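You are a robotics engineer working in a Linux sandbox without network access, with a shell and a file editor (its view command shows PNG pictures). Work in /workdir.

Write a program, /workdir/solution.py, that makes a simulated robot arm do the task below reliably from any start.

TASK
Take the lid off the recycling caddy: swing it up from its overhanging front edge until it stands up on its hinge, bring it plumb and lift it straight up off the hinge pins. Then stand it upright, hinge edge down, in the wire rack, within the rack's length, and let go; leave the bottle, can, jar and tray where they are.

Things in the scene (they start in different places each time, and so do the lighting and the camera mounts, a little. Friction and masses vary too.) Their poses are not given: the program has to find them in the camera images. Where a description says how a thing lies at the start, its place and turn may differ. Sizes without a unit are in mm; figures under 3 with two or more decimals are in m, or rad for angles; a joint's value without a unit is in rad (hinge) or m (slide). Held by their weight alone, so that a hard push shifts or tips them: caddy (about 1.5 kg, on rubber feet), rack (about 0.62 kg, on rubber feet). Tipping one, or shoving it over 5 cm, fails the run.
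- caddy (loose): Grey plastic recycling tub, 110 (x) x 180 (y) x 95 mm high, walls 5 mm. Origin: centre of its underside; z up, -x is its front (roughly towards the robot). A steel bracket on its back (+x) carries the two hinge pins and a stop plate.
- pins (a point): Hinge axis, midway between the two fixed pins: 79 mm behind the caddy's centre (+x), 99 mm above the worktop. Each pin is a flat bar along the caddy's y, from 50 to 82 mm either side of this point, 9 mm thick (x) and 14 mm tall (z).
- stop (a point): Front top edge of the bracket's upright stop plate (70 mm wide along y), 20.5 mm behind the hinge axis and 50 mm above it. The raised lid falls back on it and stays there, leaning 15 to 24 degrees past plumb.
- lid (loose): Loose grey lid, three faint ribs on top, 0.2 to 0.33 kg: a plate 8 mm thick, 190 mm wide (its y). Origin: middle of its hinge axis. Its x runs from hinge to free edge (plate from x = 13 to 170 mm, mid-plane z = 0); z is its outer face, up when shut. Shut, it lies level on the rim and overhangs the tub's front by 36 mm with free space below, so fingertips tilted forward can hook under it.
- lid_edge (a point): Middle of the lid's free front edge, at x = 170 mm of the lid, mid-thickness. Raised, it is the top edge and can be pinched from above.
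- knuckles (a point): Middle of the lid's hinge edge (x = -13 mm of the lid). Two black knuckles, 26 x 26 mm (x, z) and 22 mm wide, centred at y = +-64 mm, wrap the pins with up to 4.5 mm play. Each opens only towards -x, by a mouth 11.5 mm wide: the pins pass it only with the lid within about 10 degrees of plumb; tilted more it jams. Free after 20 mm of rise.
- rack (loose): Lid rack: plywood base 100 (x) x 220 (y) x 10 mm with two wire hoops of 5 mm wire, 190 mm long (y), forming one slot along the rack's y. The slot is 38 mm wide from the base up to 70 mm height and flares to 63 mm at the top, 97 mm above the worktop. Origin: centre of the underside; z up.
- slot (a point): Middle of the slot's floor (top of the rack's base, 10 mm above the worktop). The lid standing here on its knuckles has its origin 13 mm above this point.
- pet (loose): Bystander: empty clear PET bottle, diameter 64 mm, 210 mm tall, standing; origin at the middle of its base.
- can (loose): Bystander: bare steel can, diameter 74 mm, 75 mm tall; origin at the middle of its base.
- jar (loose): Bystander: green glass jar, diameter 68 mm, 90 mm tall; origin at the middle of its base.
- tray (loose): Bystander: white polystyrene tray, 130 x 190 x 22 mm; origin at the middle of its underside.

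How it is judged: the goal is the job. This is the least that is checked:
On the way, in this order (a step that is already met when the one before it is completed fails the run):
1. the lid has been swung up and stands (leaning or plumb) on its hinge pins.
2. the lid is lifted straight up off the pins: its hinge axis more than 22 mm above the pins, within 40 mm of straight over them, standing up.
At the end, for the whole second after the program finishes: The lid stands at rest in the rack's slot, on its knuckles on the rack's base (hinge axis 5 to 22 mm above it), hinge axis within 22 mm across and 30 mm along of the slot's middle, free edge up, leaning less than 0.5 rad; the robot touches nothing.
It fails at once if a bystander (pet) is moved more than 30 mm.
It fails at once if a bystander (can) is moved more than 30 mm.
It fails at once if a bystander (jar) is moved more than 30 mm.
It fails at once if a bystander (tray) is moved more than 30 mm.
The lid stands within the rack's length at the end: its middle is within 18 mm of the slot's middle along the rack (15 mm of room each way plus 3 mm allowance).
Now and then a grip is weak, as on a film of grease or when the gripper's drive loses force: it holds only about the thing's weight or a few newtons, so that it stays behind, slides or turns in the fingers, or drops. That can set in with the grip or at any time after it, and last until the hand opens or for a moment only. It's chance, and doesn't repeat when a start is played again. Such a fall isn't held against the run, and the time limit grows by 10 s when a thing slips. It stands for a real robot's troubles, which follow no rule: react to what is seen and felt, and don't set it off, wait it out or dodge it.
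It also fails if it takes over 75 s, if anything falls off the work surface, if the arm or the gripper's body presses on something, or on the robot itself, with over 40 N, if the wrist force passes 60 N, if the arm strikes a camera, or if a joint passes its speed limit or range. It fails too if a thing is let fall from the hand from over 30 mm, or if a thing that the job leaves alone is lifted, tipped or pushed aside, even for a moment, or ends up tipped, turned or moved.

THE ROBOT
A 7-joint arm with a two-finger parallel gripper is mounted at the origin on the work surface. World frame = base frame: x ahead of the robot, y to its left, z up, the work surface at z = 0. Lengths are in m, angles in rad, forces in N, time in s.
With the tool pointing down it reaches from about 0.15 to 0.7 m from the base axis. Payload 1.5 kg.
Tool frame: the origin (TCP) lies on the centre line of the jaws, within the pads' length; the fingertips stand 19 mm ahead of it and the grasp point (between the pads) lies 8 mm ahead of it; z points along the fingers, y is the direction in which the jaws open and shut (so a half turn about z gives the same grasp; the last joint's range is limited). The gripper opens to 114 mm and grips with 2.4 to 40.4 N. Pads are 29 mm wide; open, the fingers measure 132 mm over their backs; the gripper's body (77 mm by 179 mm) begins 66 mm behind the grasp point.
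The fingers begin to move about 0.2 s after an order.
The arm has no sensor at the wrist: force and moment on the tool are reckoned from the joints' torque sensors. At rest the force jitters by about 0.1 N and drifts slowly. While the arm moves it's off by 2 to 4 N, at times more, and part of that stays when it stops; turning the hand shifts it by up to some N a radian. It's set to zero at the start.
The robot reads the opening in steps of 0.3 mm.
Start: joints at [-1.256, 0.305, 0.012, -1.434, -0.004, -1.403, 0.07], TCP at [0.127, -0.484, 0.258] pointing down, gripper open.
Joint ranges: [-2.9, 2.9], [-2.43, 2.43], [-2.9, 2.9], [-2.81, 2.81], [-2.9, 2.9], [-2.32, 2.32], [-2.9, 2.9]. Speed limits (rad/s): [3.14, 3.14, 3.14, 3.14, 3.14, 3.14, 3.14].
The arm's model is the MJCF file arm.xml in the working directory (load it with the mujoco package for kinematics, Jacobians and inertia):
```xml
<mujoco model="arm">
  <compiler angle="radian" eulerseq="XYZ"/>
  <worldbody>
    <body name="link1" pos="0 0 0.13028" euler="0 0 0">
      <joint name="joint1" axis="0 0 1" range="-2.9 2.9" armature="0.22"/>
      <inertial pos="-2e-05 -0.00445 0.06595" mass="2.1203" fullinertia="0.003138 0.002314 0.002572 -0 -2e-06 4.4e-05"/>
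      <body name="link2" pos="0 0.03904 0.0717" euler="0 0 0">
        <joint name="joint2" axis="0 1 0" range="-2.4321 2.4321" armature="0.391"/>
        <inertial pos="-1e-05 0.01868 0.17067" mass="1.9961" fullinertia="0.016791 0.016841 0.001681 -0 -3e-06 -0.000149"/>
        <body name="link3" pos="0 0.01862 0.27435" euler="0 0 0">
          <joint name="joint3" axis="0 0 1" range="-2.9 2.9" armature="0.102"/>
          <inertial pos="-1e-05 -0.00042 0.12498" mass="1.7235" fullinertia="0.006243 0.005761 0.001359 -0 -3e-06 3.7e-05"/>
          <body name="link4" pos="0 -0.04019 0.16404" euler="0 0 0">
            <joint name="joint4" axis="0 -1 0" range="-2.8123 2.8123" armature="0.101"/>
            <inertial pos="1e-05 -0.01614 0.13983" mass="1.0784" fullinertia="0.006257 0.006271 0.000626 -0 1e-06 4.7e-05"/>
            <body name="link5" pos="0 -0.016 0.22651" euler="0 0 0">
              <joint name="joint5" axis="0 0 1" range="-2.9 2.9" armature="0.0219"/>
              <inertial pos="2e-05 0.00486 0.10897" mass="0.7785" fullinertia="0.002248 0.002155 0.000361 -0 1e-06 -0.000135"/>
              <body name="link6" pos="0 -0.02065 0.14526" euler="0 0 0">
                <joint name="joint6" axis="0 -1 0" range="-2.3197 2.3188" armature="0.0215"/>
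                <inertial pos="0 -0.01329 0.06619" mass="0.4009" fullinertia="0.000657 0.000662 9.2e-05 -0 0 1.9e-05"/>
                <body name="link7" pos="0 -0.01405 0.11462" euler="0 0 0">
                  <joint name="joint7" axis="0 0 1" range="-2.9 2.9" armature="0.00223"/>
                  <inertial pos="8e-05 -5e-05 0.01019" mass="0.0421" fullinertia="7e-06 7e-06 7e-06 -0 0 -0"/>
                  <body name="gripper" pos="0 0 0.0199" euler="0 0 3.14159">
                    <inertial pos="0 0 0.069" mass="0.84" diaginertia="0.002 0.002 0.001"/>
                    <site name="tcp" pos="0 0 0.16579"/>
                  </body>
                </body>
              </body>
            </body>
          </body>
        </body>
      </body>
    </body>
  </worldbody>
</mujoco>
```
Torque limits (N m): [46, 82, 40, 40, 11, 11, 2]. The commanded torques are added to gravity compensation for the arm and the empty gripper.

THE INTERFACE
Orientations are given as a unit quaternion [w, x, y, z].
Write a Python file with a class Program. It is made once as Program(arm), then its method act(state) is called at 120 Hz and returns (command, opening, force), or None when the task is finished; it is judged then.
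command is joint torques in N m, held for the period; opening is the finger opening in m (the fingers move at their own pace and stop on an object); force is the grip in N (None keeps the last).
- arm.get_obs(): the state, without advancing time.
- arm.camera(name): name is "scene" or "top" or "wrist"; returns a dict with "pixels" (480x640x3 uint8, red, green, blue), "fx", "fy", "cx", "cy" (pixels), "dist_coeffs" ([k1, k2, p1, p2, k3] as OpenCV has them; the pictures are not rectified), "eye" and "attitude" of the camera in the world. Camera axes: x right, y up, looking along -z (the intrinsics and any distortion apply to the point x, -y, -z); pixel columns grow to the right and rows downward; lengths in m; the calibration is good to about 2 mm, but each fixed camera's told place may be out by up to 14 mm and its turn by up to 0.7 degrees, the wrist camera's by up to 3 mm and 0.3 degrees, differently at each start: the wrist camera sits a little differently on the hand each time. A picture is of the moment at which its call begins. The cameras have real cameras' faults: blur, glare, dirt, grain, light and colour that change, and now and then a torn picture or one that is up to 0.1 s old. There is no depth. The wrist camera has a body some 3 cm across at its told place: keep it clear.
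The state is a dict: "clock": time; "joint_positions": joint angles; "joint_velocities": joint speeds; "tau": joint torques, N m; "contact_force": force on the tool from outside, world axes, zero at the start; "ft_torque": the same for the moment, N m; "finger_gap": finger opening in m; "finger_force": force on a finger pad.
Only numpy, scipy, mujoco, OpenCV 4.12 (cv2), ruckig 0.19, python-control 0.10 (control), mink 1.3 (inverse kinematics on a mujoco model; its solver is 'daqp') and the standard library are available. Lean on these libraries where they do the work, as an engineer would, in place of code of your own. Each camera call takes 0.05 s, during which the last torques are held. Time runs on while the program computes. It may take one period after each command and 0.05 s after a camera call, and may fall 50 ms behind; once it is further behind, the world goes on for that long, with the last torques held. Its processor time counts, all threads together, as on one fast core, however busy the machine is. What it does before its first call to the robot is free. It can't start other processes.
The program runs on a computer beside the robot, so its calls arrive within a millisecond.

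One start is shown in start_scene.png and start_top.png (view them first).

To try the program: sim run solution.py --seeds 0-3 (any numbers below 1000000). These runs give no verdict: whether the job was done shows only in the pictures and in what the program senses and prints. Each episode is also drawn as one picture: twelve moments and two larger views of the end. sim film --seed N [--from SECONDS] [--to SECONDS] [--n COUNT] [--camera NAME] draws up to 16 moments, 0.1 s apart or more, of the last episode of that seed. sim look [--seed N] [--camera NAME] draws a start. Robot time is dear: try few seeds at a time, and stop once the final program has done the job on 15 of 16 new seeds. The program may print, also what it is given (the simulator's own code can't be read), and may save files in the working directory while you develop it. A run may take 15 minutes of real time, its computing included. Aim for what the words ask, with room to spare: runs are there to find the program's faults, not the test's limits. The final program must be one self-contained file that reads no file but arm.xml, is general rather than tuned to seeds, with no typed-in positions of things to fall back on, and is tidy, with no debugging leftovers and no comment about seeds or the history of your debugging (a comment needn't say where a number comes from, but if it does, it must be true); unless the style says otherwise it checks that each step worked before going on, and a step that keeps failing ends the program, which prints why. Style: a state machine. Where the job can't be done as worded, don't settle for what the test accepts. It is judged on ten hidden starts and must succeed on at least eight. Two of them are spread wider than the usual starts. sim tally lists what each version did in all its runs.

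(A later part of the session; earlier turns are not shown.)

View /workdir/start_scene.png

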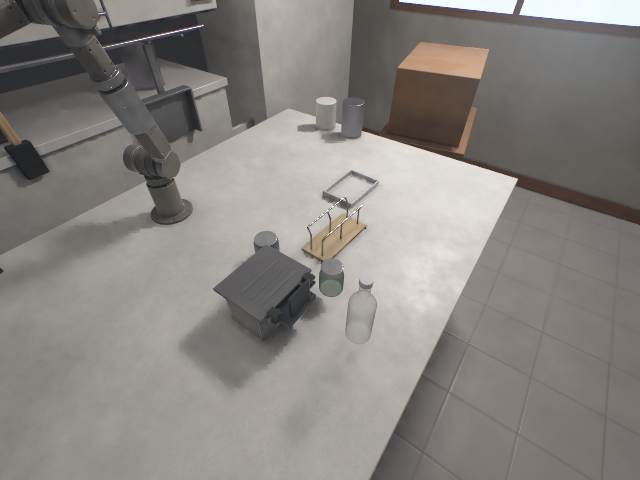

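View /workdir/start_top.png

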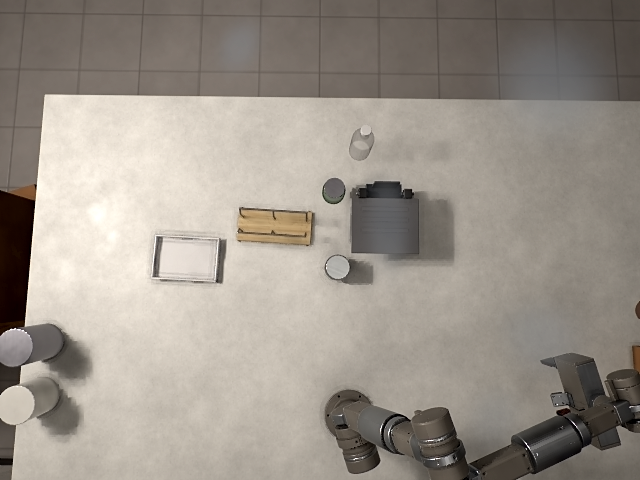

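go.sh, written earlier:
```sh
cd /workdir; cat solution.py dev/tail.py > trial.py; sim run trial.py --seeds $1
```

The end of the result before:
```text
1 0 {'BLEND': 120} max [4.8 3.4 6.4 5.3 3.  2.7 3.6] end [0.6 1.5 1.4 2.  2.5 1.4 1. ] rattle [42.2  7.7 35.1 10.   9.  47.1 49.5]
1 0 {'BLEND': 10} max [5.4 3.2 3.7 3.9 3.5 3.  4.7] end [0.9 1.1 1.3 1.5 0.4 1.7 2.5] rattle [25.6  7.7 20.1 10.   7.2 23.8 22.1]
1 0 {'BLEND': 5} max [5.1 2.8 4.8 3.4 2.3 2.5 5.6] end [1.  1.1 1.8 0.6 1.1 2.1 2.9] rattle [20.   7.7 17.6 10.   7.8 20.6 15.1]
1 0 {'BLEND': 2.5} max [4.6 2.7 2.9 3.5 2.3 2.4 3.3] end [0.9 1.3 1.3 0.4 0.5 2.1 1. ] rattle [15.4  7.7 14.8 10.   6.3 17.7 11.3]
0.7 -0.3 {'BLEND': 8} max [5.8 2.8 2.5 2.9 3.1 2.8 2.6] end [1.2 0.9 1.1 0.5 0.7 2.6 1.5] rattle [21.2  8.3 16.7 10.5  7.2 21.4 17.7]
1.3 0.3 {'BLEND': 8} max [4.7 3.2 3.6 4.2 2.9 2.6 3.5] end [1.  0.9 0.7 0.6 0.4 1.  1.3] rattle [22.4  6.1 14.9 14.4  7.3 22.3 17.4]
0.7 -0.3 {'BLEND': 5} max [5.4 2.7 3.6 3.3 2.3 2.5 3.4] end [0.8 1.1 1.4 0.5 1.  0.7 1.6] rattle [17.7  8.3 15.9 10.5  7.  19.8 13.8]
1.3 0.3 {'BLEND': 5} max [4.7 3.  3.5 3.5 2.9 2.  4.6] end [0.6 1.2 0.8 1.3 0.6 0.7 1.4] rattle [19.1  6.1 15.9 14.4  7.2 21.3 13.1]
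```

```bash
cd /workdir; python - <<'E'
s=open('solution.py').read()
a=s.index("# A level rectangle that stands out");b=s.index("def fit_plate")
s=s[:a]+'''# A level rectangle, seen in a mix of the log colour channels, with a patch that stands out
# in that mix (the patch: its offset ahead and its half sizes). The rack's base is yellower
# than all round it. The lid can be lighter or darker than its shadow; its bracket is black.
Plate = namedtuple("Plate", "name half height colour contrast signed patch")
SHUT_LID = Plate("lid", ((LID_FRONT - LID_BACK) / 2, LID_WIDTH / 2), PIN_HEIGHT + LID_THICK / 2,
                 (-1 / 3, -1 / 3, -1 / 3), 0.07, False, (0.092, 0.010, 0.065))
RACK_BASE = Plate("rack", (0.050, 0.110), RACK_FLOOR,
                  (0.6, 0.4, -1.0), 0.08, True, (0.0, 0.045, 0.105))


def search_plate(view, plate, middle, span, cell):
    """Best match of a plate's outline within a span of a point: (score up to 1, place)."""
    n = int((span + 2 * max(plate.half)) / cell)
    axis = np.arange(-n, n + 1) * cell
    x, y = np.meshgrid(axis + middle[0], axis + middle[1], indexing="ij")
    plan = view.sample(plate.colour, np.stack([x, y, np.full_like(x, plate.height)], -1))
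    radius = np.hypot(x, y)
    allowed = np.uint8((np.hypot(x - middle[0], y - middle[1]) < span)
                       & (radius > 0.25) & (radius < 0.80) & (x > 0.2))
    a, b, patch_at, patch_a, patch_b = (round(size / cell) for size in plate.half + plate.patch)
    best = (-np.inf, None)
    for yaw in np.radians(np.arange(-35, 36, 2.0)):
        turn = cv2.getRotationMatrix2D((n, n), -np.degrees(yaw), 1)
        image = cv2.warpAffine(plan, turn, plan.shape, borderMode=cv2.BORDER_REPLICATE)
        sides = []
        for k, half, piece, length in ((0, a, (7, 1), (2 * b - 1, 1)),
                                       (1, b, (1, 7), (1, 2 * a - 1))):
            step = cv2.blur(np.roll(image, -1, k) - np.roll(image, 1, k), piece) / plate.contrast
            step = cv2.blur(np.clip(step if plate.signed else np.abs(step), -1, 1), length)
            sides += [np.roll(step, half, k), np.roll(-step if plate.signed else step, -half, k)]
        patch = np.roll(cv2.blur(image, (2 * patch_b + 1, 2 * patch_a + 1)), -patch_at, 0)
        stands_out = (patch - cv2.blur(image, (4 * b, 4 * a))) / (2 * plate.contrast)
        score = ((2 * np.mean(sides, 0) + np.min(sides, 0)) / 3 * np.clip(stands_out, 0, 1)
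                 * cv2.warpAffine(allowed, turn, plan.shape, flags=cv2.INTER_NEAREST))
        i, j = np.unravel_index(score.argmax(), score.shape)
        if score[i, j] > best[0]:
            best = (float(score[i, j]), Place(*middle[:2], yaw).moved(axis[i], axis[j]))
    return best


'''+s[b:]
s=s.replace("if (k, sign) == (0, 1) and not plate.plain_back:","if not plate.signed:").replace("BLEND = 5.0","BLEND = 4.0")
open('solution.py','w').write(s)
E
python dev/coarse2.py
cat > dev/refit.py <<'E'
import sys;sys.path.insert(0,'.')
from solution import *
import pickle,glob,time
np.set_printoptions(precision=4,suppress=True)
ims=[]
for f in sys.argv[1:]:
    log,shots,*_=pickle.load(open(f,'rb'));K=Kinematics()
    for c,s,st,r in shots:
        if not s.startswith('FIND') and s!='SURVEY':continue
        v=View(r);im=r['pixels'][...,::-1].copy()
        for pl in ([SHUT_LID,RACK_BASE] if c!='wrist' else [SHUT_LID if 'LID' in s else RACK_BASE]):
            t=time.time()
            if c=='wrist':
                sc,p0=search_plate(v,pl,K.hand_frame(st['joint_positions'])[0],.13,.0025);su,p=fit_plate(v,pl,p0)
            else: sc,p=search_plate(v,pl,(.45,0),.5,.005);su=0;p0=p
            print(f,c,pl.name,'%.2f %.2f'%(sc,su),np.array(p0),np.array(p),'%.2f'%(time.time()-t))
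            P=np.array([p.point(a*pl.half[0],b*pl.half[1],pl.height) for a,b in((1,1),(1,-1),(-1,-1),(-1,1))])
            uv=cv2.projectPoints((P-v.eye)@v.axes,np.zeros(3),np.zeros(3),np.array([[r['fx'],0,r['cx']],[0,r['fy'],r['cy']],[0,0,1]]),v.distortion)[0]
            for u in uv:cv2.circle(im,tuple(np.int32(u[0]*16)),40,(0,0,255),1,cv2.LINE_AA,4)
        ims.append(im)
while len(ims)%3:ims.append(ims[0]*0)
cv2.imwrite('/tmp/m.png',np.vstack([np.hstack(ims[i:i+3]) for i in range(0,len(ims),3)]))
E
python dev/refit.py dev/run_*
```

View /tmp/m.png

```text
0 0.97 [ 0.506  0.157 -0.192] 0.86 [ 0.601 -0.044  0.367] 1.00 [ 0.547 -0.192  0.087] 1.00 [ 0.552 -0.214  0.122] 0.12
1 0.99 [ 0.547 -0.152  0.227] 0.92 [ 0.55  -0.182  0.332] 1.00 [ 0.384  0.236 -0.017] 0.79 [ 0.401  0.185 -0.087] 0.12
2 0.99 [ 0.56   0.231 -0.227] 0.89 [ 0.533  0.222 -0.122] 1.00 [ 0.512 -0.132 -0.227] 1.00 [ 0.513 -0.15  -0.192] 0.12
3 0.93 [ 0.537 -0.147 -0.017] 0.92 [ 0.517 -0.133  0.122] 1.00 [ 0.576  0.205 -0.192] 1.00 [ 0.54   0.214 -0.157] 0.12
4 0.99 [ 0.506  0.133 -0.157] 0.95 [ 0.519  0.094 -0.192] 1.00 [ 0.565 -0.272 -0.192] 0.94 [ 0.591 -0.291 -0.157] 0.12
5 0.99 [ 0.426 -0.264 -0.052] 1.00 [ 0.409 -0.298 -0.087] 0.99 [ 0.509  0.304 -0.192] 0.66 [ 0.489  0.247 -0.157] 0.12
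6 1.00 [ 0.498  0.317 -0.087] 0.96 [0.495 0.261 0.017]    1.00 [ 0.627 -0.198 -0.122] 1.00 [ 0.646 -0.223 -0.017] 0.12
7 0.99 [ 0.512 -0.248 -0.157] 0.96 [ 0.535 -0.238 -0.087] 1.00 [0.384 0.295 0.087]    1.00 [0.37  0.28  0.192]    0.12
8 0.95 [0.478 0.303 0.157]    0.93 [0.502 0.246 0.157]    0.99 [ 0.425 -0.053 -0.087] 0.85 [ 0.443 -0.095 -0.122] 0.12
9 0.84 [ 0.449 -0.175  0.227] 0.94 [ 0.446 -0.227  0.227] 1.00 [0.588 0.093 0.227]    0.89 [0.585 0.036 0.227]    0.12
10 0.98 [ 0.475  0.179 -0.192] 0.98 [ 0.425  0.131 -0.157] 1.00 [ 0.601 -0.122  0.087] 0.85 [ 0.577 -0.154  0.192] 0.12
11 0.97 [ 0.393  0.29  -0.262] 1.00 [ 0.425 -0.254 -0.157] 0.08 [0.597 0.085 0.192]    0.80 [ 0.387 -0.247 -0.192] 0.12
12 0.98 [ 0.438 -0.265 -0.122] 0.92 [ 0.435 -0.286 -0.157] 1.00 [ 0.584  0.295 -0.192] 0.93 [ 0.581  0.253 -0.157] 0.12
13 1.00 [ 0.483 -0.266 -0.122] 0.98 [ 0.482 -0.271 -0.122] 1.00 [ 0.488  0.12  -0.227] 0.96 [ 0.501  0.086 -0.227] 0.12
14 0.95 [ 0.481 -0.101  0.157] 0.89 [ 0.445 -0.135  0.227] 1.00 [0.623 0.256 0.087]    1.00 [0.575 0.217 0.122]    0.12
15 0.97 [ 0.456  0.183 -0.227] 0.82 [ 0.442  0.142 -0.122] 1.00 [ 0.456 -0.278 -0.122] 1.00 [ 0.459 -0.301 -0.052] 0.12
16 0.98 [ 0.468 -0.331 -0.052] 0.87 [ 0.479 -0.341 -0.017] 1.00 [0.519 0.22  0.122]    1.00 [0.525 0.193 0.192]    0.11
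17 1.00 [ 0.563  0.201 -0.087] 0.94 [ 0.553  0.188 -0.017] 1.00 [ 0.438 -0.165  0.017] 0.99 [ 0.45  -0.171  0.087] 0.11
18 0.96 [ 0.477 -0.204 -0.192] 0.90 [ 0.464 -0.213 -0.122] 0.87 [0.563 0.132 0.017]    0.88 [ 0.547  0.128 -0.017] 0.12
19 0.99 [ 0.544 -0.146 -0.192] 0.95 [ 0.553 -0.178 -0.157] 1.00 [ 0.476  0.33  -0.017] 0.94 [ 0.494  0.254 -0.017] 0.12
20 0.97 [ 0.542 -0.133  0.017] 0.93 [ 0.54  -0.19  -0.052] 0.99 [0.427 0.277 0.227]    1.00 [0.393 0.202 0.297]    0.11
21 0.96 [ 0.503  0.204 -0.157] 0.89 [ 0.498  0.151 -0.087] 1.00 [ 0.426 -0.097 -0.192] 0.86 [ 0.447 -0.145 -0.087] 0.11
22 0.97 [ 0.581 -0.113  0.052] 0.89 [ 0.58  -0.115  0.122] 1.00 [0.541 0.227 0.157]    0.80 [0.547 0.207 0.192]    0.11
23 0.95 [ 0.585  0.198 -0.192] 0.94 [ 0.59   0.171 -0.192] 1.00 [ 0.438 -0.033 -0.192] 0.96 [ 0.445 -0.065 -0.157] 0.11
24 0.98 [ 0.41  -0.278 -0.052] 0.98 [ 0.415 -0.288 -0.087] 1.00 [ 0.407  0.123 -0.227] 1.00 [ 0.41   0.097 -0.157] 0.12
25 0.92 [0.559 0.062 0.017]    0.88 [ 0.537  0.04  -0.052] 0.99 [ 0.438 -0.179  0.157] 1.00 [ 0.407 -0.195  0.087] 0.11
26 0.99 [0.545 0.272 0.017]    0.94 [0.528 0.255 0.192]    1.00 [ 0.458 -0.144 -0.192] 0.97 [ 0.471 -0.159 -0.122] 0.11
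27 0.96 [ 0.537 -0.213 -0.087] 0.98 [ 0.52  -0.232 -0.087] 0.90 [ 0.411  0.305 -0.087] 1.00 [ 0.422  0.275 -0.192] 0.11
28 0.93 [ 0.459  0.126 -0.227] 0.95 [ 0.489  0.094 -0.192] 1.00 [ 0.556 -0.191  0.157] 1.00 [ 0.606 -0.224  0.192] 0.11
29 0.93 [ 0.476  0.304 -0.052] 0.83 [ 0.49   0.282 -0.122] 1.00 [ 0.467 -0.346 -0.052] 0.95 [ 0.462 -0.322 -0.087] 0.11
30 0.87 [0.37  0.323 0.122]    0.84 [0.424 0.244 0.087]    1.00 [ 0.593 -0.053 -0.157] 1.00 [ 0.627 -0.094 -0.157] 0.11
31 0.94 [ 0.543 -0.14  -0.052] 0.91 [ 0.582 -0.17   0.122] 1.00 [ 0.533  0.137 -0.192] 1.00 [ 0.558  0.098 -0.122] 0.11
32 0.99 [ 0.573 -0.142 -0.052] 0.85 [ 0.528 -0.144  0.017] 1.00 [0.482 0.162 0.052]    1.00 [0.448 0.14  0.087]    0.11
33 0.93 [ 0.522 -0.147 -0.087] 0.93 [ 0.52  -0.17  -0.122] 1.00 [ 0.605  0.262 -0.017] 0.94 [0.57  0.231 0.087]    0.10
34 0.96 [ 0.476  0.33  -0.017] 0.91 [0.427 0.275 0.157]    1.00 [ 0.529 -0.232  0.122] 1.00 [ 0.554 -0.272  0.262] 0.10
35 1.00 [ 0.463 -0.318  0.262] 0.97 [ 0.465 -0.338  0.192] 1.00 [0.421 0.28  0.192]    1.00 [0.439 0.223 0.227]    0.10
36 0.96 [ 0.58   0.178 -0.052] 0.91 [ 0.606  0.112 -0.052] 1.00 [ 0.446 -0.228  0.157] 1.00 [ 0.476 -0.294  0.157] 0.10
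37 0.95 [ 0.424 -0.25   0.017] 0.90 [ 0.442 -0.252  0.087] 1.00 [ 0.567  0.207 -0.192] 0.81 [ 0.595  0.17  -0.192] 0.10
38 0.93 [0.591 0.168 0.087]    0.89 [0.566 0.171 0.087]    1.00 [ 0.557 -0.256 -0.052] 0.75 [ 0.569 -0.248  0.017] 0.10
39 0.80 [ 0.49  -0.087 -0.052] 0.89 [ 0.522 -0.129  0.017] 0.71 [ 0.603  0.258 -0.087] 0.81 [ 0.61   0.197 -0.122] 0.10
40 0.99 [ 0.457 -0.225 -0.192] 0.99 [ 0.45  -0.234 -0.192] 1.00 [ 0.438  0.147 -0.087] 0.83 [ 0.442  0.136 -0.052] 0.10
41 0.86 [0.496 0.165 0.087]    0.93 [0.48  0.131 0.157]    1.00 [ 0.612 -0.097  0.017] 1.00 [ 0.606 -0.117  0.052] 0.10
42 0.92 [0.518 0.139 0.052]    0.95 [0.461 0.112 0.122]    0.99 [ 0.47  -0.194  0.052] 1.00 [ 0.456 -0.232  0.157] 0.10
43 0.98 [0.487 0.191 0.122]    0.76 [0.511 0.14  0.262]    1.00 [ 0.475 -0.196 -0.157] 0.91 [ 0.498 -0.223 -0.122] 0.10
44 0.95 [0.384 0.303 0.262]    0.83 [0.441 0.26  0.227]    1.00 [ 0.488 -0.249 -0.087] 1.00 [ 0.488 -0.269 -0.157] 0.10
45 0.98 [0.503 0.304 0.122]    0.96 [0.501 0.26  0.192]    0.92 [ 0.413 -0.176  0.017] 0.87 [ 0.403 -0.196  0.017] 0.10
46 0.97 [0.533 0.23  0.052]    0.99 [0.497 0.21  0.087]    1.00 [ 0.51  -0.281  0.087] 0.86 [ 0.477 -0.304  0.122] 0.10
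47 0.96 [ 0.558  0.206 -0.157] 0.97 [ 0.552  0.166 -0.157] 1.00 [ 0.647 -0.09   0.157] 1.00 [ 0.646 -0.12   0.192] 0.10
dev/run_17992167786.pkl top lid 0.97 0.00 [ 0.5277  0.1377 -0.192 ] [ 0.5277  0.1377 -0.192 ] 0.10
dev/run_17992167786.pkl top rack 1.00 0.00 [ 0.5661 -0.2092  0.0524] [ 0.5661 -0.2092  0.0524] 0.10
dev/run_17992167786.pkl wrist rack 0.75 0.90 [ 0.5637 -0.206   0.0873] [ 0.5644 -0.2083  0.1067] 0.13
dev/run_17992167786.pkl top lid 0.97 0.00 [ 0.5277  0.1377 -0.192 ] [ 0.5277  0.1377 -0.192 ] 0.09
dev/run_17992167786.pkl top rack 0.66 0.00 [ 0.5679 -0.2005  0.0873] [ 0.5679 -0.2005  0.0873] 0.10
dev/run_17992167786.pkl wrist lid 0.86 0.93 [ 0.5167  0.1342 -0.192 ] [ 0.5183  0.1334 -0.2155] 0.11
dev/run_17992167786.pkl wrist lid 0.85 0.85 [ 0.5177  0.132  -0.2269] [ 0.5183  0.1334 -0.2155] 0.10
dev/run_17992167786.pkl wrist lid 0.85 0.93 [ 0.5177  0.132  -0.2269] [ 0.5183  0.1335 -0.2141] 0.11
dev/run_17992167786.pkl scene lid 0.87 0.00 [ 0.6037 -0.0317  0.3316] [ 0.6037 -0.0317  0.3316] 0.09
dev/run_17992167786.pkl scene rack 0.97 0.00 [ 0.5534 -0.2068  0.0873] [ 0.5534 -0.2068  0.0873] 0.10
```

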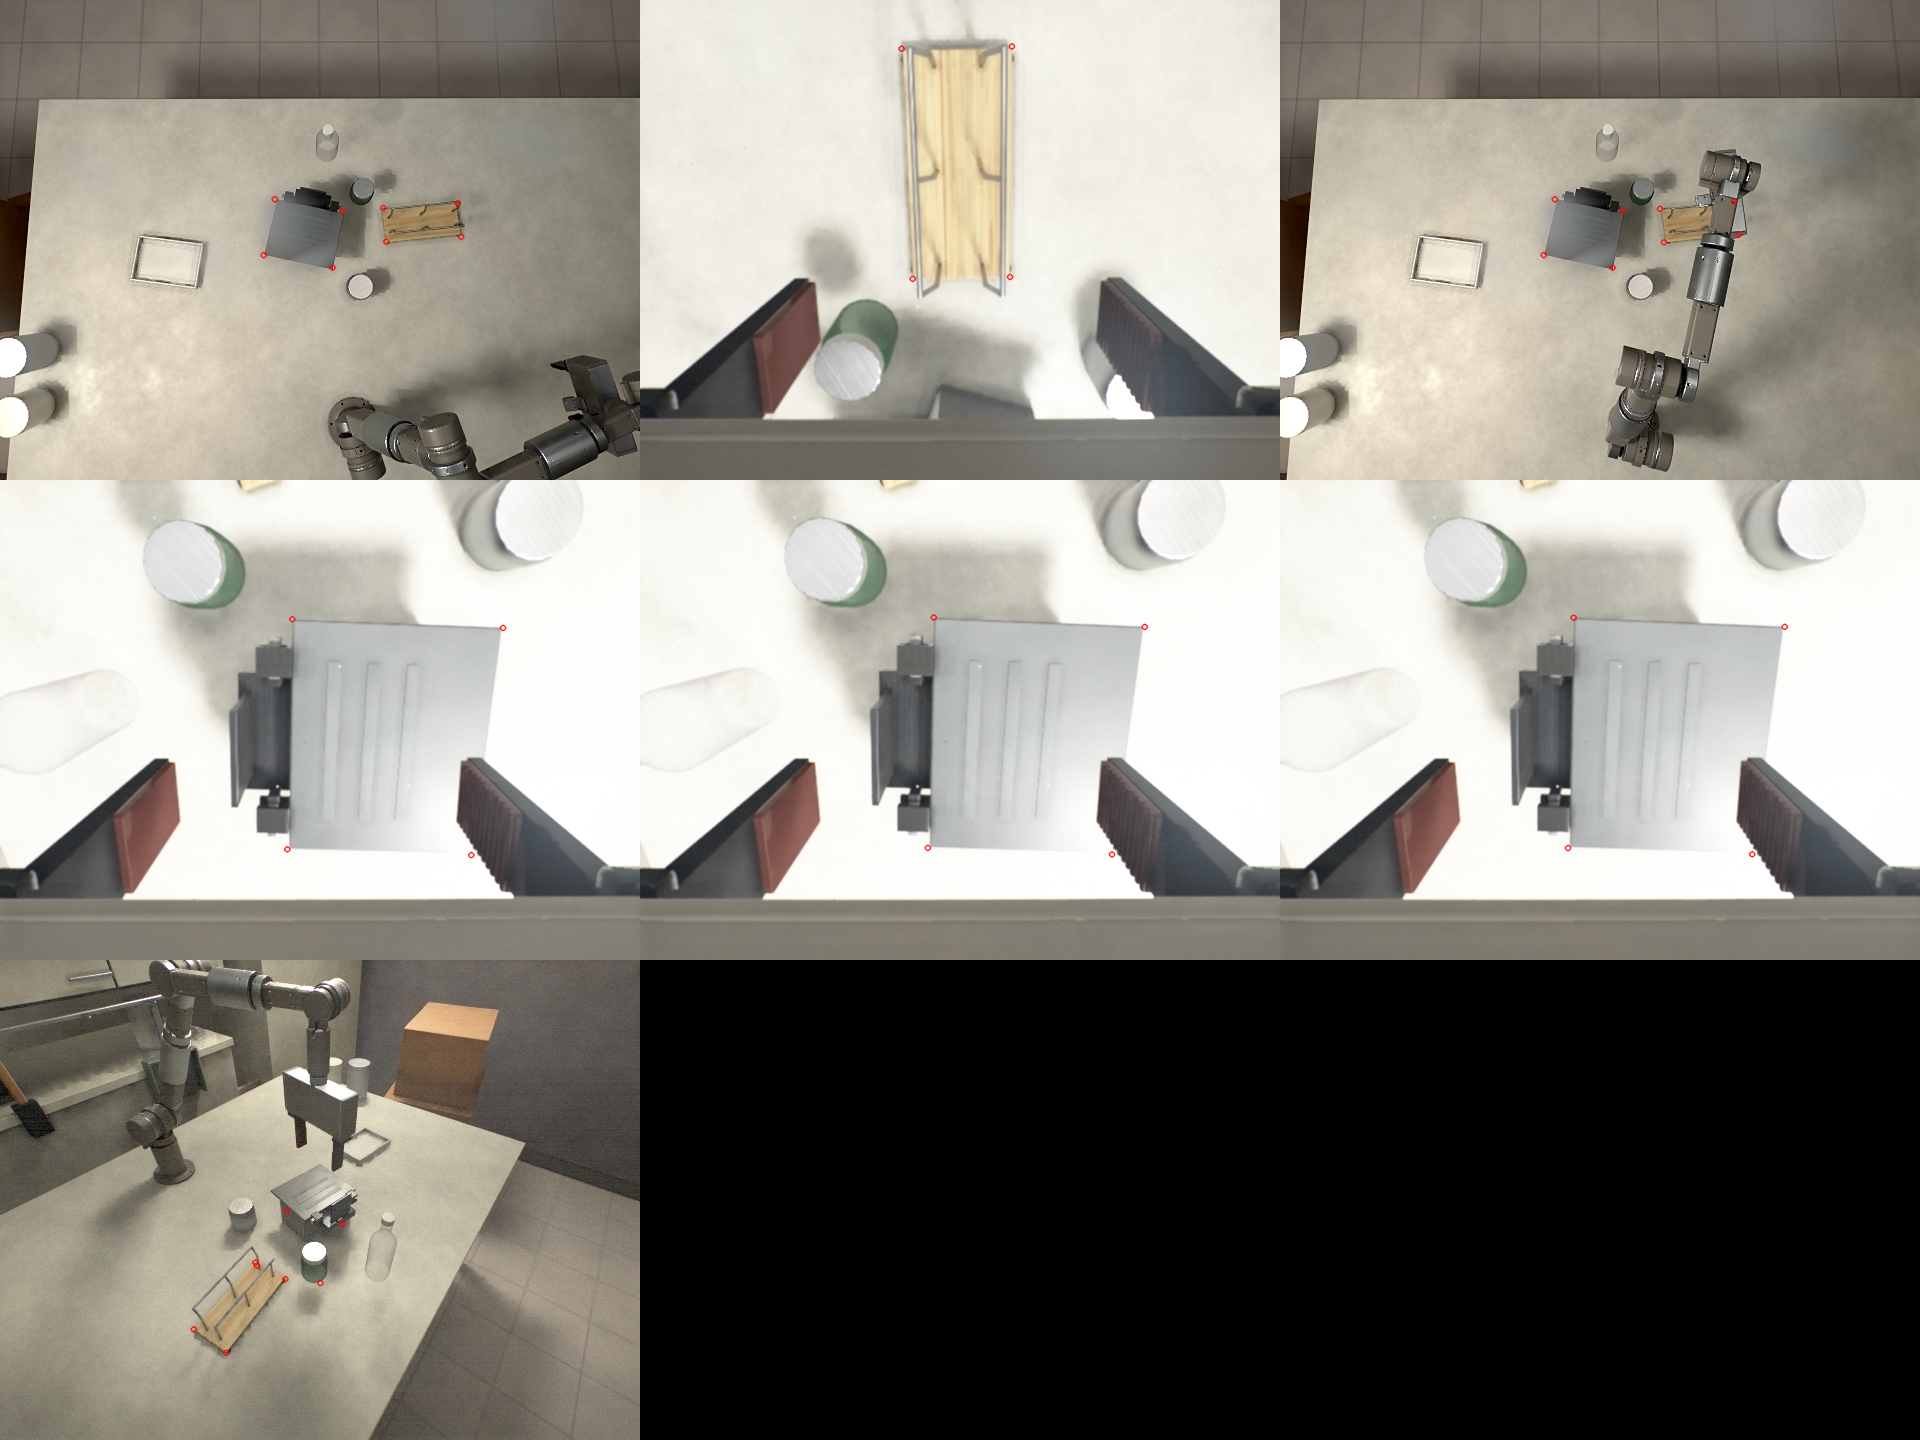

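```bash
cd /workdir; python - <<'E'
s=open('solution.py').read()
s=s.replace("""        sides = []
""","""        sides, clutter = [], 0.0
""")
s=s.replace("""            step = cv2.blur(np.clip(step if plate.signed else np.abs(step), -1, 1), length)
""","""            step /= np.abs(step) + 1
            if not plate.signed:
                step = np.abs(step)
                clutter += cv2.blur(step, (2 * b - 7, 2 * a - 7)) / 4
            step = cv2.blur(step, length)
""")
s=s.replace("""        score = ((2 * np.mean(sides, 0) + np.min(sides, 0)) / 3 * np.clip(stands_out, 0, 1)
                 * cv2.warpAffine(allowed, turn, plan.shape, flags=cv2.INTER_NEAREST))""","""        score = (2 * np.mean(sides, 0) + np.min(sides, 0)) / 3 - clutter
        score *= np.clip(stands_out, 0, 1) * cv2.warpAffine(allowed, turn, plan.shape)""")
s=s.replace("for window in (0.008, 0.004)","for window in (0.010, 0.006, 0.004)").replace("score > 0.35 and support > 0.6","score > 0.25 and support > 0.6")
open('solution.py','w').write(s)
E
python dev/coarse2.py;python dev/refit.py dev/run_*;  sh dev/go.sh 0 && python dev/show.py
```

View /tmp/m.png

View /tmp/p.png

```text
0 0.57 [ 0.506  0.157 -0.192] 0.43 [ 0.494  0.124 -0.192] 0.66 [ 0.55  -0.19   0.052] 0.65 [ 0.551 -0.209  0.122] 0.11
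1 0.70 [ 0.551 -0.154  0.192] 0.53 [ 0.55  -0.18   0.262] 0.68 [0.386 0.239 0.017]    0.46 [ 0.401  0.185 -0.087] 0.11
2 0.63 [ 0.562  0.241 -0.227] 0.56 [ 0.535  0.219 -0.157] 0.71 [ 0.518 -0.129 -0.227] 0.70 [ 0.513 -0.147 -0.157] 0.11
3 0.61 [ 0.537 -0.147 -0.017] 0.61 [ 0.512 -0.129  0.017] 0.68 [ 0.578  0.202 -0.157] 0.65 [ 0.54   0.214 -0.157] 0.11
4 0.71 [ 0.506  0.132 -0.192] 0.61 [ 0.521  0.095 -0.157] 0.71 [ 0.566 -0.267 -0.192] 0.62 [ 0.591 -0.291 -0.157] 0.11
5 0.75 [ 0.427 -0.264 -0.087] 0.74 [ 0.414 -0.293 -0.087] 0.59 [ 0.514  0.303 -0.192] 0.39 [ 0.489  0.247 -0.157] 0.11
6 0.76 [ 0.497  0.318 -0.052] 0.61 [0.495 0.261 0.017]    0.73 [ 0.629 -0.196 -0.087] 0.65 [ 0.646 -0.223 -0.017] 0.11
7 0.64 [ 0.516 -0.245 -0.122] 0.66 [ 0.533 -0.24  -0.052] 0.69 [0.389 0.295 0.122]    0.60 [0.37  0.279 0.227]    0.11
8 0.64 [0.474 0.303 0.087]    0.55 [0.502 0.246 0.157]    0.66 [ 0.425 -0.053 -0.087] 0.52 [ 0.447 -0.095 -0.087] 0.11
9 0.50 [ 0.449 -0.178  0.192] 0.63 [ 0.446 -0.227  0.227] 0.64 [0.588 0.088 0.157]    0.54 [0.584 0.041 0.227]    0.12
10 0.71 [ 0.477  0.173 -0.157] 0.57 [ 0.421  0.135 -0.122] 0.69 [ 0.606 -0.122  0.087] 0.52 [ 0.577 -0.154  0.192] 0.11
11 0.62 [ 0.394  0.286 -0.192] 0.65 [ 0.397  0.275 -0.192] 0.06 [0.597 0.085 0.192]    0.47 [ 0.387 -0.247 -0.192] 0.11
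12 0.63 [ 0.438 -0.265 -0.122] 0.61 [ 0.44  -0.286 -0.122] 0.69 [ 0.59   0.299 -0.192] 0.56 [ 0.581  0.253 -0.157] 0.11
13 0.72 [ 0.483 -0.261 -0.122] 0.62 [ 0.486 -0.274 -0.087] 0.66 [ 0.488  0.12  -0.227] 0.57 [ 0.499  0.085 -0.262] 0.11
14 0.61 [ 0.483 -0.102  0.122] 0.60 [ 0.447 -0.142  0.157] 0.64 [0.623 0.261 0.087]    0.64 [0.572 0.216 0.087]    0.12
15 0.67 [ 0.455  0.178 -0.227] 0.57 [ 0.431  0.138 -0.227] 0.69 [ 0.456 -0.278 -0.122] 0.66 [ 0.459 -0.301 -0.052] 0.11
16 0.66 [ 0.468 -0.331 -0.052] 0.53 [ 0.479 -0.336 -0.017] 0.72 [0.522 0.219 0.157]    0.61 [0.525 0.193 0.192]    0.11
17 0.66 [ 0.556  0.204 -0.122] 0.54 [ 0.553  0.188 -0.017] 0.65 [ 0.434 -0.166  0.052] 0.62 [ 0.449 -0.17   0.052] 0.11
18 0.62 [ 0.472 -0.203 -0.192] 0.45 [ 0.462 -0.214 -0.157] 0.53 [ 0.562  0.133 -0.017] 0.54 [0.548 0.127 0.017]    0.11
19 0.66 [ 0.544 -0.146 -0.192] 0.65 [ 0.553 -0.178 -0.157] 0.68 [0.479 0.326 0.017]    0.56 [ 0.494  0.254 -0.017] 0.11
20 0.64 [ 0.547 -0.135  0.052] 0.58 [ 0.54  -0.19  -0.052] 0.56 [0.427 0.277 0.227]    0.61 [0.393 0.202 0.297]    0.11
21 0.62 [ 0.503  0.204 -0.157] 0.47 [ 0.498  0.146 -0.087] 0.71 [ 0.429 -0.098 -0.157] 0.51 [ 0.447 -0.145 -0.087] 0.11
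22 0.62 [ 0.58  -0.114  0.087] 0.62 [ 0.58  -0.115  0.122] 0.63 [0.541 0.227 0.157]    0.52 [0.547 0.207 0.192]    0.11
23 0.63 [ 0.585  0.198 -0.192] 0.60 [ 0.588  0.17  -0.157] 0.65 [ 0.44  -0.034 -0.157] 0.59 [ 0.446 -0.06  -0.157] 0.11
24 0.65 [ 0.415 -0.279 -0.052] 0.68 [ 0.415 -0.286  0.017] 0.71 [ 0.408  0.125 -0.192] 0.64 [ 0.41   0.097 -0.157] 0.11
25 0.63 [ 0.556  0.058 -0.017] 0.58 [ 0.539  0.042 -0.087] 0.61 [ 0.439 -0.184  0.157] 0.66 [ 0.407 -0.195  0.087] 0.11
26 0.77 [0.542 0.269 0.087]    0.64 [0.528 0.255 0.192]    0.65 [ 0.458 -0.144 -0.192] 0.63 [ 0.471 -0.159 -0.122] 0.11
27 0.62 [ 0.537 -0.216 -0.157] 0.62 [ 0.517 -0.232 -0.192] 0.57 [ 0.412  0.302 -0.122] 0.63 [ 0.422  0.275 -0.192] 0.11
28 0.61 [ 0.46   0.13  -0.157] 0.58 [ 0.491  0.091 -0.122] 0.67 [ 0.556 -0.191  0.157] 0.69 [ 0.605 -0.226  0.227] 0.12
29 0.63 [ 0.471  0.304 -0.052] 0.45 [ 0.49   0.278 -0.052] 0.70 [ 0.467 -0.346 -0.052] 0.61 [ 0.462 -0.322 -0.087] 0.11
30 0.54 [0.37  0.323 0.122]    0.53 [ 0.419  0.241 -0.017] 0.69 [ 0.6   -0.054 -0.122] 0.67 [ 0.623 -0.093 -0.157] 0.11
31 0.62 [ 0.548 -0.142 -0.017] 0.57 [ 0.579 -0.173  0.052] 0.67 [ 0.537  0.133 -0.157] 0.65 [ 0.563  0.097 -0.122] 0.11
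32 0.72 [ 0.573 -0.137 -0.052] 0.58 [ 0.532 -0.151 -0.017] 0.72 [0.486 0.164 0.087]    0.68 [0.448 0.141 0.122]    0.11
33 0.66 [ 0.522 -0.147 -0.087] 0.53 [ 0.52  -0.17  -0.122] 0.65 [ 0.605  0.262 -0.017] 0.57 [0.57  0.231 0.087]    0.12
34 0.65 [ 0.476  0.33  -0.017] 0.60 [0.432 0.276 0.157]    0.73 [ 0.529 -0.232  0.122] 0.70 [ 0.554 -0.272  0.262] 0.12
35 0.69 [ 0.456 -0.317  0.227] 0.52 [ 0.465 -0.338  0.192] 0.62 [0.421 0.28  0.192]    0.63 [0.439 0.223 0.227]    0.12
36 0.66 [ 0.58   0.178 -0.052] 0.56 [ 0.596  0.113 -0.052] 0.68 [ 0.448 -0.232  0.122] 0.68 [ 0.476 -0.294  0.157] 0.11
37 0.64 [ 0.422 -0.248  0.087] 0.56 [ 0.442 -0.252  0.087] 0.63 [ 0.567  0.207 -0.192] 0.48 [ 0.595  0.17  -0.192] 0.12
38 0.60 [0.586 0.167 0.052]    0.58 [0.571 0.171 0.087]    0.69 [ 0.561 -0.252 -0.017] 0.45 [ 0.569 -0.248  0.017] 0.11
39 0.48 [ 0.49  -0.087 -0.052] 0.56 [ 0.513 -0.128 -0.052] 0.41 [ 0.602  0.253 -0.122] 0.50 [ 0.61   0.197 -0.122] 0.11
40 0.69 [ 0.464 -0.229 -0.227] 0.70 [ 0.453 -0.232 -0.227] 0.67 [ 0.438  0.146 -0.052] 0.50 [ 0.442  0.136 -0.052] 0.11
41 0.52 [0.495 0.164 0.157]    0.66 [0.479 0.136 0.157]    0.59 [ 0.612 -0.097  0.017] 0.66 [ 0.606 -0.117  0.052] 0.11
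42 0.62 [0.518 0.139 0.052]    0.63 [0.467 0.108 0.122]    0.65 [ 0.467 -0.194  0.087] 0.64 [ 0.456 -0.232  0.157] 0.11
43 0.69 [0.492 0.192 0.122]    0.39 [0.503 0.133 0.052]    0.70 [ 0.476 -0.195 -0.122] 0.56 [ 0.493 -0.222 -0.122] 0.11
44 0.66 [0.391 0.299 0.227]    0.45 [0.441 0.26  0.227]    0.73 [ 0.491 -0.251 -0.017] 0.69 [ 0.488 -0.269 -0.157] 0.10
45 0.69 [0.503 0.304 0.122]    0.60 [0.501 0.26  0.192]    0.53 [ 0.413 -0.176  0.017] 0.56 [ 0.403 -0.196  0.017] 0.12
46 0.70 [0.535 0.228 0.087]    0.71 [0.499 0.208 0.052]    0.66 [ 0.51  -0.28   0.122] 0.52 [ 0.477 -0.304  0.122] 0.11
47 0.67 [ 0.558  0.206 -0.157] 0.67 [ 0.552  0.166 -0.157] 0.62 [ 0.647 -0.09   0.157] 0.66 [ 0.646 -0.116  0.157] 0.11
dev/run_17992167786.pkl top lid 0.56 0.00 [ 0.5277  0.1377 -0.192 ] [ 0.5277  0.1377 -0.192 ] 0.12
dev/run_17992167786.pkl top rack 0.67 0.00 [ 0.5661 -0.2092  0.0524] [ 0.5661 -0.2092  0.0524] 0.10
dev/run_17992167786.pkl wrist rack 0.43 0.90 [ 0.5637 -0.206   0.0873] [ 0.5644 -0.2082  0.1079] 0.14
dev/run_17992167786.pkl top lid 0.60 0.00 [ 0.5227  0.1372 -0.2269] [ 0.5227  0.1372 -0.2269] 0.11
dev/run_17992167786.pkl top rack 0.41 0.00 [ 0.5655 -0.2024  0.1222] [ 0.5655 -0.2024  0.1222] 0.10
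dev/run_17992167786.pkl wrist lid 0.51 0.90 [ 0.5171  0.1311 -0.2269] [ 0.5184  0.1334 -0.2159] 0.13
dev/run_17992167786.pkl wrist lid 0.53 0.82 [ 0.5177  0.132  -0.2269] [ 0.5183  0.1335 -0.2155] 0.13
dev/run_17992167786.pkl wrist lid 0.53 0.93 [ 0.5177  0.132  -0.2269] [ 0.5182  0.1334 -0.2126] 0.13
dev/run_17992167786.pkl scene lid 0.43 0.00 [ 0.5059  0.1507 -0.2618] [ 0.5059  0.1507 -0.2618] 0.11
dev/run_17992167786.pkl scene rack 0.62 0.00 [ 0.5534 -0.2068  0.0873] [ 0.5534 -0.2068  0.0873] 0.10
seed 0: ran (31.95 s)
  peaks (forces smoothed over 0.04 s; joint_speed as a share of its limit): {'wrist_N': 4.22, 'joint_speed': 0.64}
  printed:
      spot rack top 0.67 [ 0.566 -0.209  0.052]
      measure rack 0.41 0.9 [ 0.5646 -0.2084  0.1037]
    2.93 -> FIND_LID
      spot lid top 0.6 [ 0.523  0.137 -0.227]
      measure lid 0.58 1.0 [ 0.518   0.1329 -0.2128]
      measure lid 0.59 1.0 [ 0.5167  0.1334 -0.2098]
    Place(x=np.float64(0.6067961548485649), y=np.float64(0.11399353333249526), yaw=np.float64(-0.21132829890867616)) Place(x=np.float64(0.5639159138757355), y=np.float64(-0.20814947431205244), yaw=np.float64(0.10369338999430877)) Grasp(spin=np.float64(-1.5707963267948966), roll=np.float64(0.0)) [ 0.00065457 -0.00023674 -0.        ]
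    7.70 -> SWING
    17.03 -> GRIP
    19.93 -> LIFT
    21.88 -> CARRY
    24.81 -> LOWER
    False 0.0022831206645663182
    27.70 -> RELEASE
    30.55 -> DONE
    dev/run_17992170263.pkl
seed 0 drawn, picture: /workdir/pics/film_4_0.png
1 run
```

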